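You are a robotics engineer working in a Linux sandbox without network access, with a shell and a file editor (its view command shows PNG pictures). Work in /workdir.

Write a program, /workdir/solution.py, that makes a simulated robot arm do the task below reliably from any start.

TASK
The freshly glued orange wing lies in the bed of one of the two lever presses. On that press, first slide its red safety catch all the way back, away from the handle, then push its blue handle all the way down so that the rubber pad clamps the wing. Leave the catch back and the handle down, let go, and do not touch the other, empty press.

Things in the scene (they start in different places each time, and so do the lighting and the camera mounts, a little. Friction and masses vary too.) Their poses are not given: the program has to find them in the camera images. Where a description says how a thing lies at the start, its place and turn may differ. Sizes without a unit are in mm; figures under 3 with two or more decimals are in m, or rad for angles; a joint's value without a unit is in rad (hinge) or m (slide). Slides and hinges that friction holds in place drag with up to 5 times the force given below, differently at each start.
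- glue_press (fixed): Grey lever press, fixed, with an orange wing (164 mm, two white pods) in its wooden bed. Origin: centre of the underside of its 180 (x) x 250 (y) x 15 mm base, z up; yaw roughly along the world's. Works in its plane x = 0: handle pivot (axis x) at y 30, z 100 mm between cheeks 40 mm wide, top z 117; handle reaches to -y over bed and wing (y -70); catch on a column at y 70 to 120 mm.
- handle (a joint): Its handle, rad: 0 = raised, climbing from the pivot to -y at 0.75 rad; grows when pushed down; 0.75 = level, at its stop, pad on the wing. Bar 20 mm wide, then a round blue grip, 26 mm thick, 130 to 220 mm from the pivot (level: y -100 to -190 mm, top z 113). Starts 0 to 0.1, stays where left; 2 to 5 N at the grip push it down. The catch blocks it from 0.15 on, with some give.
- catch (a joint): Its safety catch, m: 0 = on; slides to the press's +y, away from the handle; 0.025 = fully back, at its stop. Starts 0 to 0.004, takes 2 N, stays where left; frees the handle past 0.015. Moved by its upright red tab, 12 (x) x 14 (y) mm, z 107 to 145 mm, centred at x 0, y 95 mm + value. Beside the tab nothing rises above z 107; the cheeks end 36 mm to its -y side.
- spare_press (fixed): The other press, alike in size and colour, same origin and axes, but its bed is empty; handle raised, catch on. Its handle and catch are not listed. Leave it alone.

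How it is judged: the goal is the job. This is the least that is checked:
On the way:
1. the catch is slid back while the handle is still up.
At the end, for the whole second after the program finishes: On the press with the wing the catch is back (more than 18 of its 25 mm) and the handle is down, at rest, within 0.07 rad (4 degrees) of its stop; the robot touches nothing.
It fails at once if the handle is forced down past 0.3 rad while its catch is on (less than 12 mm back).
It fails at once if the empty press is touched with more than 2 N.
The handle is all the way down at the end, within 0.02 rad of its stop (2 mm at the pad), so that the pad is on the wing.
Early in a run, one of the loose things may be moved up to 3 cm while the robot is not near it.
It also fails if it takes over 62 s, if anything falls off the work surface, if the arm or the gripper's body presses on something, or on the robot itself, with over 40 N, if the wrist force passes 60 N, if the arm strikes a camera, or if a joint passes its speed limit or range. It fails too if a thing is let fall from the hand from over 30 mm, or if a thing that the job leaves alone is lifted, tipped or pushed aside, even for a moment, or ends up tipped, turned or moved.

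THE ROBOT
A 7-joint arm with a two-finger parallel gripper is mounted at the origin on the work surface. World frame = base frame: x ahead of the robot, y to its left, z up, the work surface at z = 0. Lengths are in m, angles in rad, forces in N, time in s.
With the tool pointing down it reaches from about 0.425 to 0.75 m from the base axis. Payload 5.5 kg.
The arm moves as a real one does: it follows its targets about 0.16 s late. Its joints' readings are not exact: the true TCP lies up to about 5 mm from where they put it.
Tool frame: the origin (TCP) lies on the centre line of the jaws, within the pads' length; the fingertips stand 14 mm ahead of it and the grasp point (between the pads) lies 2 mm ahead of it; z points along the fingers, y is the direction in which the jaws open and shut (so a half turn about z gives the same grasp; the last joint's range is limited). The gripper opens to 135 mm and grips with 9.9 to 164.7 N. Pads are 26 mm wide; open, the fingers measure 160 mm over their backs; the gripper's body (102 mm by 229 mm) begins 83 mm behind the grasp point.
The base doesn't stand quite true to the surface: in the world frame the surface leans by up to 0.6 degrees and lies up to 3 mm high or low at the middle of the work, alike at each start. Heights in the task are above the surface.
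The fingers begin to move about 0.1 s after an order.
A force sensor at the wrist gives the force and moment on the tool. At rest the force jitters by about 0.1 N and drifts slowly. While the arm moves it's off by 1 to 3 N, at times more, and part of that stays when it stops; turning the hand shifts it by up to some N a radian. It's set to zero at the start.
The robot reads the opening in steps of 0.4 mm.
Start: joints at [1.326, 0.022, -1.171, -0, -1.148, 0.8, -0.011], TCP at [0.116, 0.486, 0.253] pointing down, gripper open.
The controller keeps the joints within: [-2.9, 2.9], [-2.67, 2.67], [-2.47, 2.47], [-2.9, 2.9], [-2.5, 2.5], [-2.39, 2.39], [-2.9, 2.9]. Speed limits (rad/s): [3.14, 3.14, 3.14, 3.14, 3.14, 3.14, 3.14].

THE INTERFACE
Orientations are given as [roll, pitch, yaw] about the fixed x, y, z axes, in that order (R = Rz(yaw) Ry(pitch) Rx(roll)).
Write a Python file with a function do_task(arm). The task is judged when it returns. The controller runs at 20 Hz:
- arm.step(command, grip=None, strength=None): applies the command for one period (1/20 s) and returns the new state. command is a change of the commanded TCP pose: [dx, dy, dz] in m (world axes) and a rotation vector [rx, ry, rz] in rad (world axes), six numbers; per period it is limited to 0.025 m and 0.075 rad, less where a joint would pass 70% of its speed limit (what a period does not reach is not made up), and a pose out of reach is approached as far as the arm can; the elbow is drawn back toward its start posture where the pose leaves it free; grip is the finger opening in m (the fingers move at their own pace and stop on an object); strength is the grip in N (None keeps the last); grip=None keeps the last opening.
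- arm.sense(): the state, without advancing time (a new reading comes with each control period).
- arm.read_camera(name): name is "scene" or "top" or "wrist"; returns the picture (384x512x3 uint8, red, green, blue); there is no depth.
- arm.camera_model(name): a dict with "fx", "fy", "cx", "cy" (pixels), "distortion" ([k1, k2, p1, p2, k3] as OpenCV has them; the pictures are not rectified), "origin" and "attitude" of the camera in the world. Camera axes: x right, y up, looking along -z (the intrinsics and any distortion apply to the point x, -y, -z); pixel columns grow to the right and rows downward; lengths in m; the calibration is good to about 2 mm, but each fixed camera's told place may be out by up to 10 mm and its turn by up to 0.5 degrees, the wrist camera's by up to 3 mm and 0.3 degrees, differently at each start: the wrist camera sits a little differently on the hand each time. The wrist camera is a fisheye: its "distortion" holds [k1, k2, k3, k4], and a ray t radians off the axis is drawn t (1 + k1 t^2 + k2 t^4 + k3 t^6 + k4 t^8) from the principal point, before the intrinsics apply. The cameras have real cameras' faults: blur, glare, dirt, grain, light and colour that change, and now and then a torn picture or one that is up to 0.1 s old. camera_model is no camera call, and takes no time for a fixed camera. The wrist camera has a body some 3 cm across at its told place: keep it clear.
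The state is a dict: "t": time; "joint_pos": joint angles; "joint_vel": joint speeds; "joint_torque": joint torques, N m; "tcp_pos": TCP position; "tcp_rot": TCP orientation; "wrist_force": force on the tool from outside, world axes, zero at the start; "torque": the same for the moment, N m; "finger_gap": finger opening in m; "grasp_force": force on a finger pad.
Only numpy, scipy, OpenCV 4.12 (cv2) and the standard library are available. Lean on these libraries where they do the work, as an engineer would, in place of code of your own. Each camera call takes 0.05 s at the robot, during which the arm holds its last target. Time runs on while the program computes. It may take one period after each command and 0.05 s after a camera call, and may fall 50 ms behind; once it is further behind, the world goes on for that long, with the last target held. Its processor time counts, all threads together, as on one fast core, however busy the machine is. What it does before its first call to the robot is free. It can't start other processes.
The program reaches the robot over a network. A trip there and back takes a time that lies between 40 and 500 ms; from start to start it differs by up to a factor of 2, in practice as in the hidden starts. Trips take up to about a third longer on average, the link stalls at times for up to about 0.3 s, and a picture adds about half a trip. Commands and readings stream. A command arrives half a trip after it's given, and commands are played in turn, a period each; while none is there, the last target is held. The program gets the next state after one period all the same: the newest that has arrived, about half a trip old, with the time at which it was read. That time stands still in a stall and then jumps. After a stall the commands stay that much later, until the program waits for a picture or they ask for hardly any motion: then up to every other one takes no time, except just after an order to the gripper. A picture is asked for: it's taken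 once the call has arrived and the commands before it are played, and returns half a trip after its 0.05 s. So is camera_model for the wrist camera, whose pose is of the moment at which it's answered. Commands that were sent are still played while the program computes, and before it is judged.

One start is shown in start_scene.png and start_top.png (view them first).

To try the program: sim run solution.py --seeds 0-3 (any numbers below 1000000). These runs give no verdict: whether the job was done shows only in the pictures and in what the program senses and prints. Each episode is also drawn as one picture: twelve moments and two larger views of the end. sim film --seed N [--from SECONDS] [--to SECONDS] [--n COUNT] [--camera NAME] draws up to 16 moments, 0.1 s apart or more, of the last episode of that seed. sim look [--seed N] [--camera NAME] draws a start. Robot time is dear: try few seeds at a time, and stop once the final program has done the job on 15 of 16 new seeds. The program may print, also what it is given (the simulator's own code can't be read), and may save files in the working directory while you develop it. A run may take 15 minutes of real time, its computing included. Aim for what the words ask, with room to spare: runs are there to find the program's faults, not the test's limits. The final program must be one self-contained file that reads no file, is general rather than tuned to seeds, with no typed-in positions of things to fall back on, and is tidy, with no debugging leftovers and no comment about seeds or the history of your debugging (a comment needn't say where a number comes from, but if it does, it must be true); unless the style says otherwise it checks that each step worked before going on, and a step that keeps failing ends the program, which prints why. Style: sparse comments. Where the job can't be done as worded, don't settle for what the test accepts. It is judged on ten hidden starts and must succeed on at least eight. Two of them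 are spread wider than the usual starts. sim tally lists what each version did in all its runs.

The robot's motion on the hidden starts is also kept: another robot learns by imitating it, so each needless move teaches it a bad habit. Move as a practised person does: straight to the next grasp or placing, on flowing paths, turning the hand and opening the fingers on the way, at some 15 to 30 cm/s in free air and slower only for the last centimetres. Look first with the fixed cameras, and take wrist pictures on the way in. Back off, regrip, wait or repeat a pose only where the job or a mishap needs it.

View /workdir/start_scene.png

View /workdir/start_top.png

```bash
cd /workdir; ls -la; sim --help; sim run --help; sim look --help; sim film --help; nproc; python -V
```

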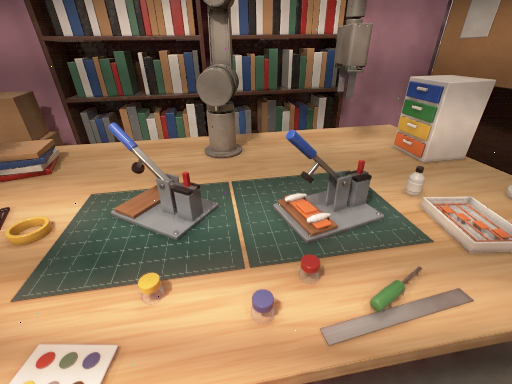

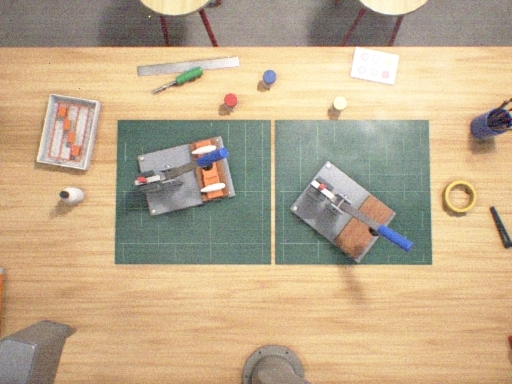

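```text
total 628
drwxr-xr-x  3 agent agent   4096 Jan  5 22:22 .
drwxr-xr-x 23 root  root    4096 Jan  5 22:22 ..
drwxr-xr-x  2 agent agent   4096 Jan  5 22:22 pics
-rw-r--r--  1 agent agent 277412 Jan  1  1970 start_scene.png
-rw-r--r--  1 agent agent 349933 Jan  1  1970 start_top.png
usage: sim [-h] {run,look,film,tally} ...

positional arguments:
  {run,look,film,tally}

options:
  -h, --help            show this help message and exit
usage: sim run [-h] [--seeds SEEDS] [--film] program

positional arguments:
  program

options:
  -h, --help     show this help message and exit
  --seeds SEEDS
  --film
usage: sim look [-h] [--seed SEED] [--camera CAMERA]

options:
  -h, --help       show this help message and exit
  --seed SEED
  --camera CAMERA
usage: sim film [-h] [--seed SEED] [--from START] [--to STOP] [--n N]
                [--camera CAMERA]

options:
  -h, --help       show this help message and exit
  --seed SEED
  --from START
  --to STOP
  --n N
  --camera CAMERA
4
Python 3.13.15
```

```bash
cd /workdir; mkdir -p data; cat > grab.py <<'E'
import numpy as np, cv2, pickle, time, os
def do_task(arm):
    d={}
    print(arm.sense())
    for n in ("top","scene","wrist"):
        d[n]=arm.read_camera(n); print(arm.sense()['t']); d[n+'_m']=arm.camera_model(n); print(n,d[n+'_m'],arm.sense()['t'])
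    d['s']=arm.sense()
    k=len(os.listdir('data'))
    pickle.dump(d,open('data/g%d_%d.pkl'%(k,int(d['top'].sum())%1000),'wb'))
E
sim run grab.py --seeds 0-2; ls data pics; sim look --seed 5 --camera top; ls pics
```

```text
seed 0: ran (2.63 s)
  peaks (forces smoothed over 0.04 s; joint_speed as a share of its limit): {'wrist_N': 0.04, 'joint_speed': 0.0}
  printed:
    {'t': 0.0, 'joint_pos': array([ 1.32559221e+00,  2.29754828e-02, -1.17156654e+00,  7.06312196e-05,
           -1.14815199e+00,  8.00192336e-01, -1.13916098e-02]), 'joint_vel': array([-1.89771200e-03, -8.36442081e-04, -1.11881177e-03, -1.91547248e-04,
            1.16984057e-03,  3.51305004e-03,  5.39491327e-05]), 'joint_torque': array([ 2.68142102e-01, -5.25564345e+01,  3.96817842e+01, -1.59595344e+00,
            5.81203914e+00, -4.58707804e-02,  1.29359841e-02]), 'tcp_pos': array([0.11573317, 0.48607356, 0.25196592]), 'tcp_rot': array([ 3.14151223e+00, -1.29286008e-03, -1.80458279e+00]), 'wrist_force': array([0., 0., 0.]), 'torque': array([-0.00217493, -0.00140682, -0.00327143]), 'grasp_force': 0.0, 'finger_gap': 0.13505599999999998}
    0.2583
    top {'fx': 428.408, 'fy': 428.408, 'cx': 255.5, 'cy': 191.5, 'distortion': array([0., 0., 0., 0., 0.]), 'origin': array([0.41714939, 0.03583049, 1.23960663]), 'attitude': array([ 9.58608395e-02, -1.20472275e-03, -1.58099708e+00])} 0.2583
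    0.625
    scene {'fx': 263.6088888888889, 'fy': 263.6088888888889, 'cx': 255.5, 'cy': 191.5, 'distortion': array([-0.0091,  0.0116,  0.    ,  0.    ,  0.    ]), 'origin': array([ 1.11329864, -0.07096283,  0.45993173]), 'attitude': array([ 1.01781978, -0.00951283,  1.38383641])} 0.625
    1.0167
    wrist {'fx': 197.3504, 'fy': 197.34400000000002, 'cx': 255.1832, 'cy': 199.40400000000002, 'distortion': array([-2.257e-02,  2.700e-03, -1.720e-03, -2.000e-05]), 'origin': array([0.07996266, 0.4089483 , 0.43208482]), 'attitude': array([-2.66283472e-01, -2.62114092e-04,  2.90725716e+00])} 1.225
seed 1: ran (2.43 s)
  peaks (forces smoothed over 0.04 s; joint_speed as a share of its limit): {'wrist_N': 0.03, 'joint_speed': 0.0}
  printed:
    {'t': 0.0, 'joint_pos': array([ 1.32559737e+00,  2.29802123e-02, -1.17157374e+00,  6.54943441e-05,
           -1.14815053e+00,  8.00205986e-01, -1.14018102e-02]), 'joint_vel': array([-0.00164706, -0.00019988,  0.00215139,  0.00129128,  0.001385  ,
            0.00221199,  0.00054502]), 'joint_torque': array([ 2.70072853e-01, -5.25420679e+01,  3.96886908e+01, -1.57885158e+00,
            5.82483675e+00, -4.03529913e-02,  1.27110414e-02]), 'tcp_pos': array([0.11573135, 0.4860664 , 0.25196024]), 'tcp_rot': array([ 3.14151672e+00, -1.31703118e-03, -1.80456932e+00]), 'wrist_force': array([0., 0., 0.]), 'torque': array([ 0.00322828, -0.00738617,  0.00218527]), 'grasp_force': 0.0, 'finger_gap': 0.13505599999999998}
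    0.2167
    top {'fx': 428.408, 'fy': 428.408, 'cx': 255.5, 'cy': 191.5, 'distortion': array([0., 0., 0., 0., 0.]), 'origin': array([0.39457325, 0.04790576, 1.25733942]), 'attitude': array([ 0.10559366,  0.00596646, -1.59072453])} 0.2167
    0.5667
    scene {'fx': 263.6088888888889, 'fy': 263.6088888888889, 'cx': 255.5, 'cy': 191.5, 'distortion': array([-0.0091,  0.0116,  0.    ,  0.    ,  0.    ]), 'origin': array([ 1.11811397, -0.09119111,  0.41775037]), 'attitude': array([ 1.06139202, -0.01250035,  1.33937065])} 0.5667
    0.8417
    wrist {'fx': 197.3504, 'fy': 197.34400000000002, 'cx': 255.1832, 'cy': 199.40400000000002, 'distortion': array([-2.257e-02,  2.700e-03, -1.720e-03, -2.000e-05]), 'origin': array([0.07996258, 0.40894835, 0.43208743]), 'attitude': array([-2.66283758e-01, -2.62566994e-04,  2.90725732e+00])} 1.0583
seed 2: ran (2.63 s)
  peaks (forces smoothed over 0.04 s; joint_speed as a share of its limit): {'wrist_N': 0.04, 'joint_speed': 0.0}
  printed:
    {'t': 0.0, 'joint_pos': array([ 1.32560432e+00,  2.29803890e-02, -1.17157042e+00,  7.01499737e-05,
           -1.14815615e+00,  8.00210127e-01, -1.13983709e-02]), 'joint_vel': array([ 8.84830968e-04,  4.84001704e-04,  1.32793609e-03, -1.44114489e-03,
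            1.17340490e-03,  1.33739943e-03,  1.51750631e-05]), 'joint_torque': array([ 2.67882923e-01, -5.25552548e+01,  3.96672187e+01, -1.59611014e+00,
            5.81597503e+00, -4.48957382e-02, -2.60378805e-03]), 'tcp_pos': array([0.11572493, 0.48606457, 0.25196117]), 'tcp_rot': array([ 3.14151232e+00, -1.32359397e-03, -1.80456409e+00]), 'wrist_force': array([0., 0., 0.]), 'torque': array([ 0.00081303,  0.00424164, -0.00231016]), 'grasp_force': 0.0, 'finger_gap': 0.13505599999999998}
    0.2833
    top {'fx': 428.408, 'fy': 428.408, 'cx': 255.5, 'cy': 191.5, 'distortion': array([0., 0., 0., 0., 0.]), 'origin': array([0.4094413 , 0.06294416, 1.26722685]), 'attitude': array([ 0.10260726, -0.02438507, -1.55704247])} 0.2833
    0.625
    scene {'fx': 263.6088888888889, 'fy': 263.6088888888889, 'cx': 255.5, 'cy': 191.5, 'distortion': array([-0.0091,  0.0116,  0.    ,  0.    ,  0.    ]), 'origin': array([ 1.13145042, -0.06157564,  0.44186387]), 'attitude': array([1.02807379, 0.01546644, 1.40440075])} 0.625
    1.025
    wrist {'fx': 197.3504, 'fy': 197.34400000000002, 'cx': 255.1832, 'cy': 199.40400000000002, 'distortion': array([-2.257e-02,  2.700e-03, -1.720e-03, -2.000e-05]), 'origin': array([0.07996613, 0.40895053, 0.43208933]), 'attitude': array([-2.66284267e-01, -2.62591019e-04,  2.90725725e+00])} 1.2333
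3 run
data:
g0_77.pkl
g1_640.pkl
g2_774.pkl

pics:
picture: /workdir/pics/look_1.png
look_1.png
```

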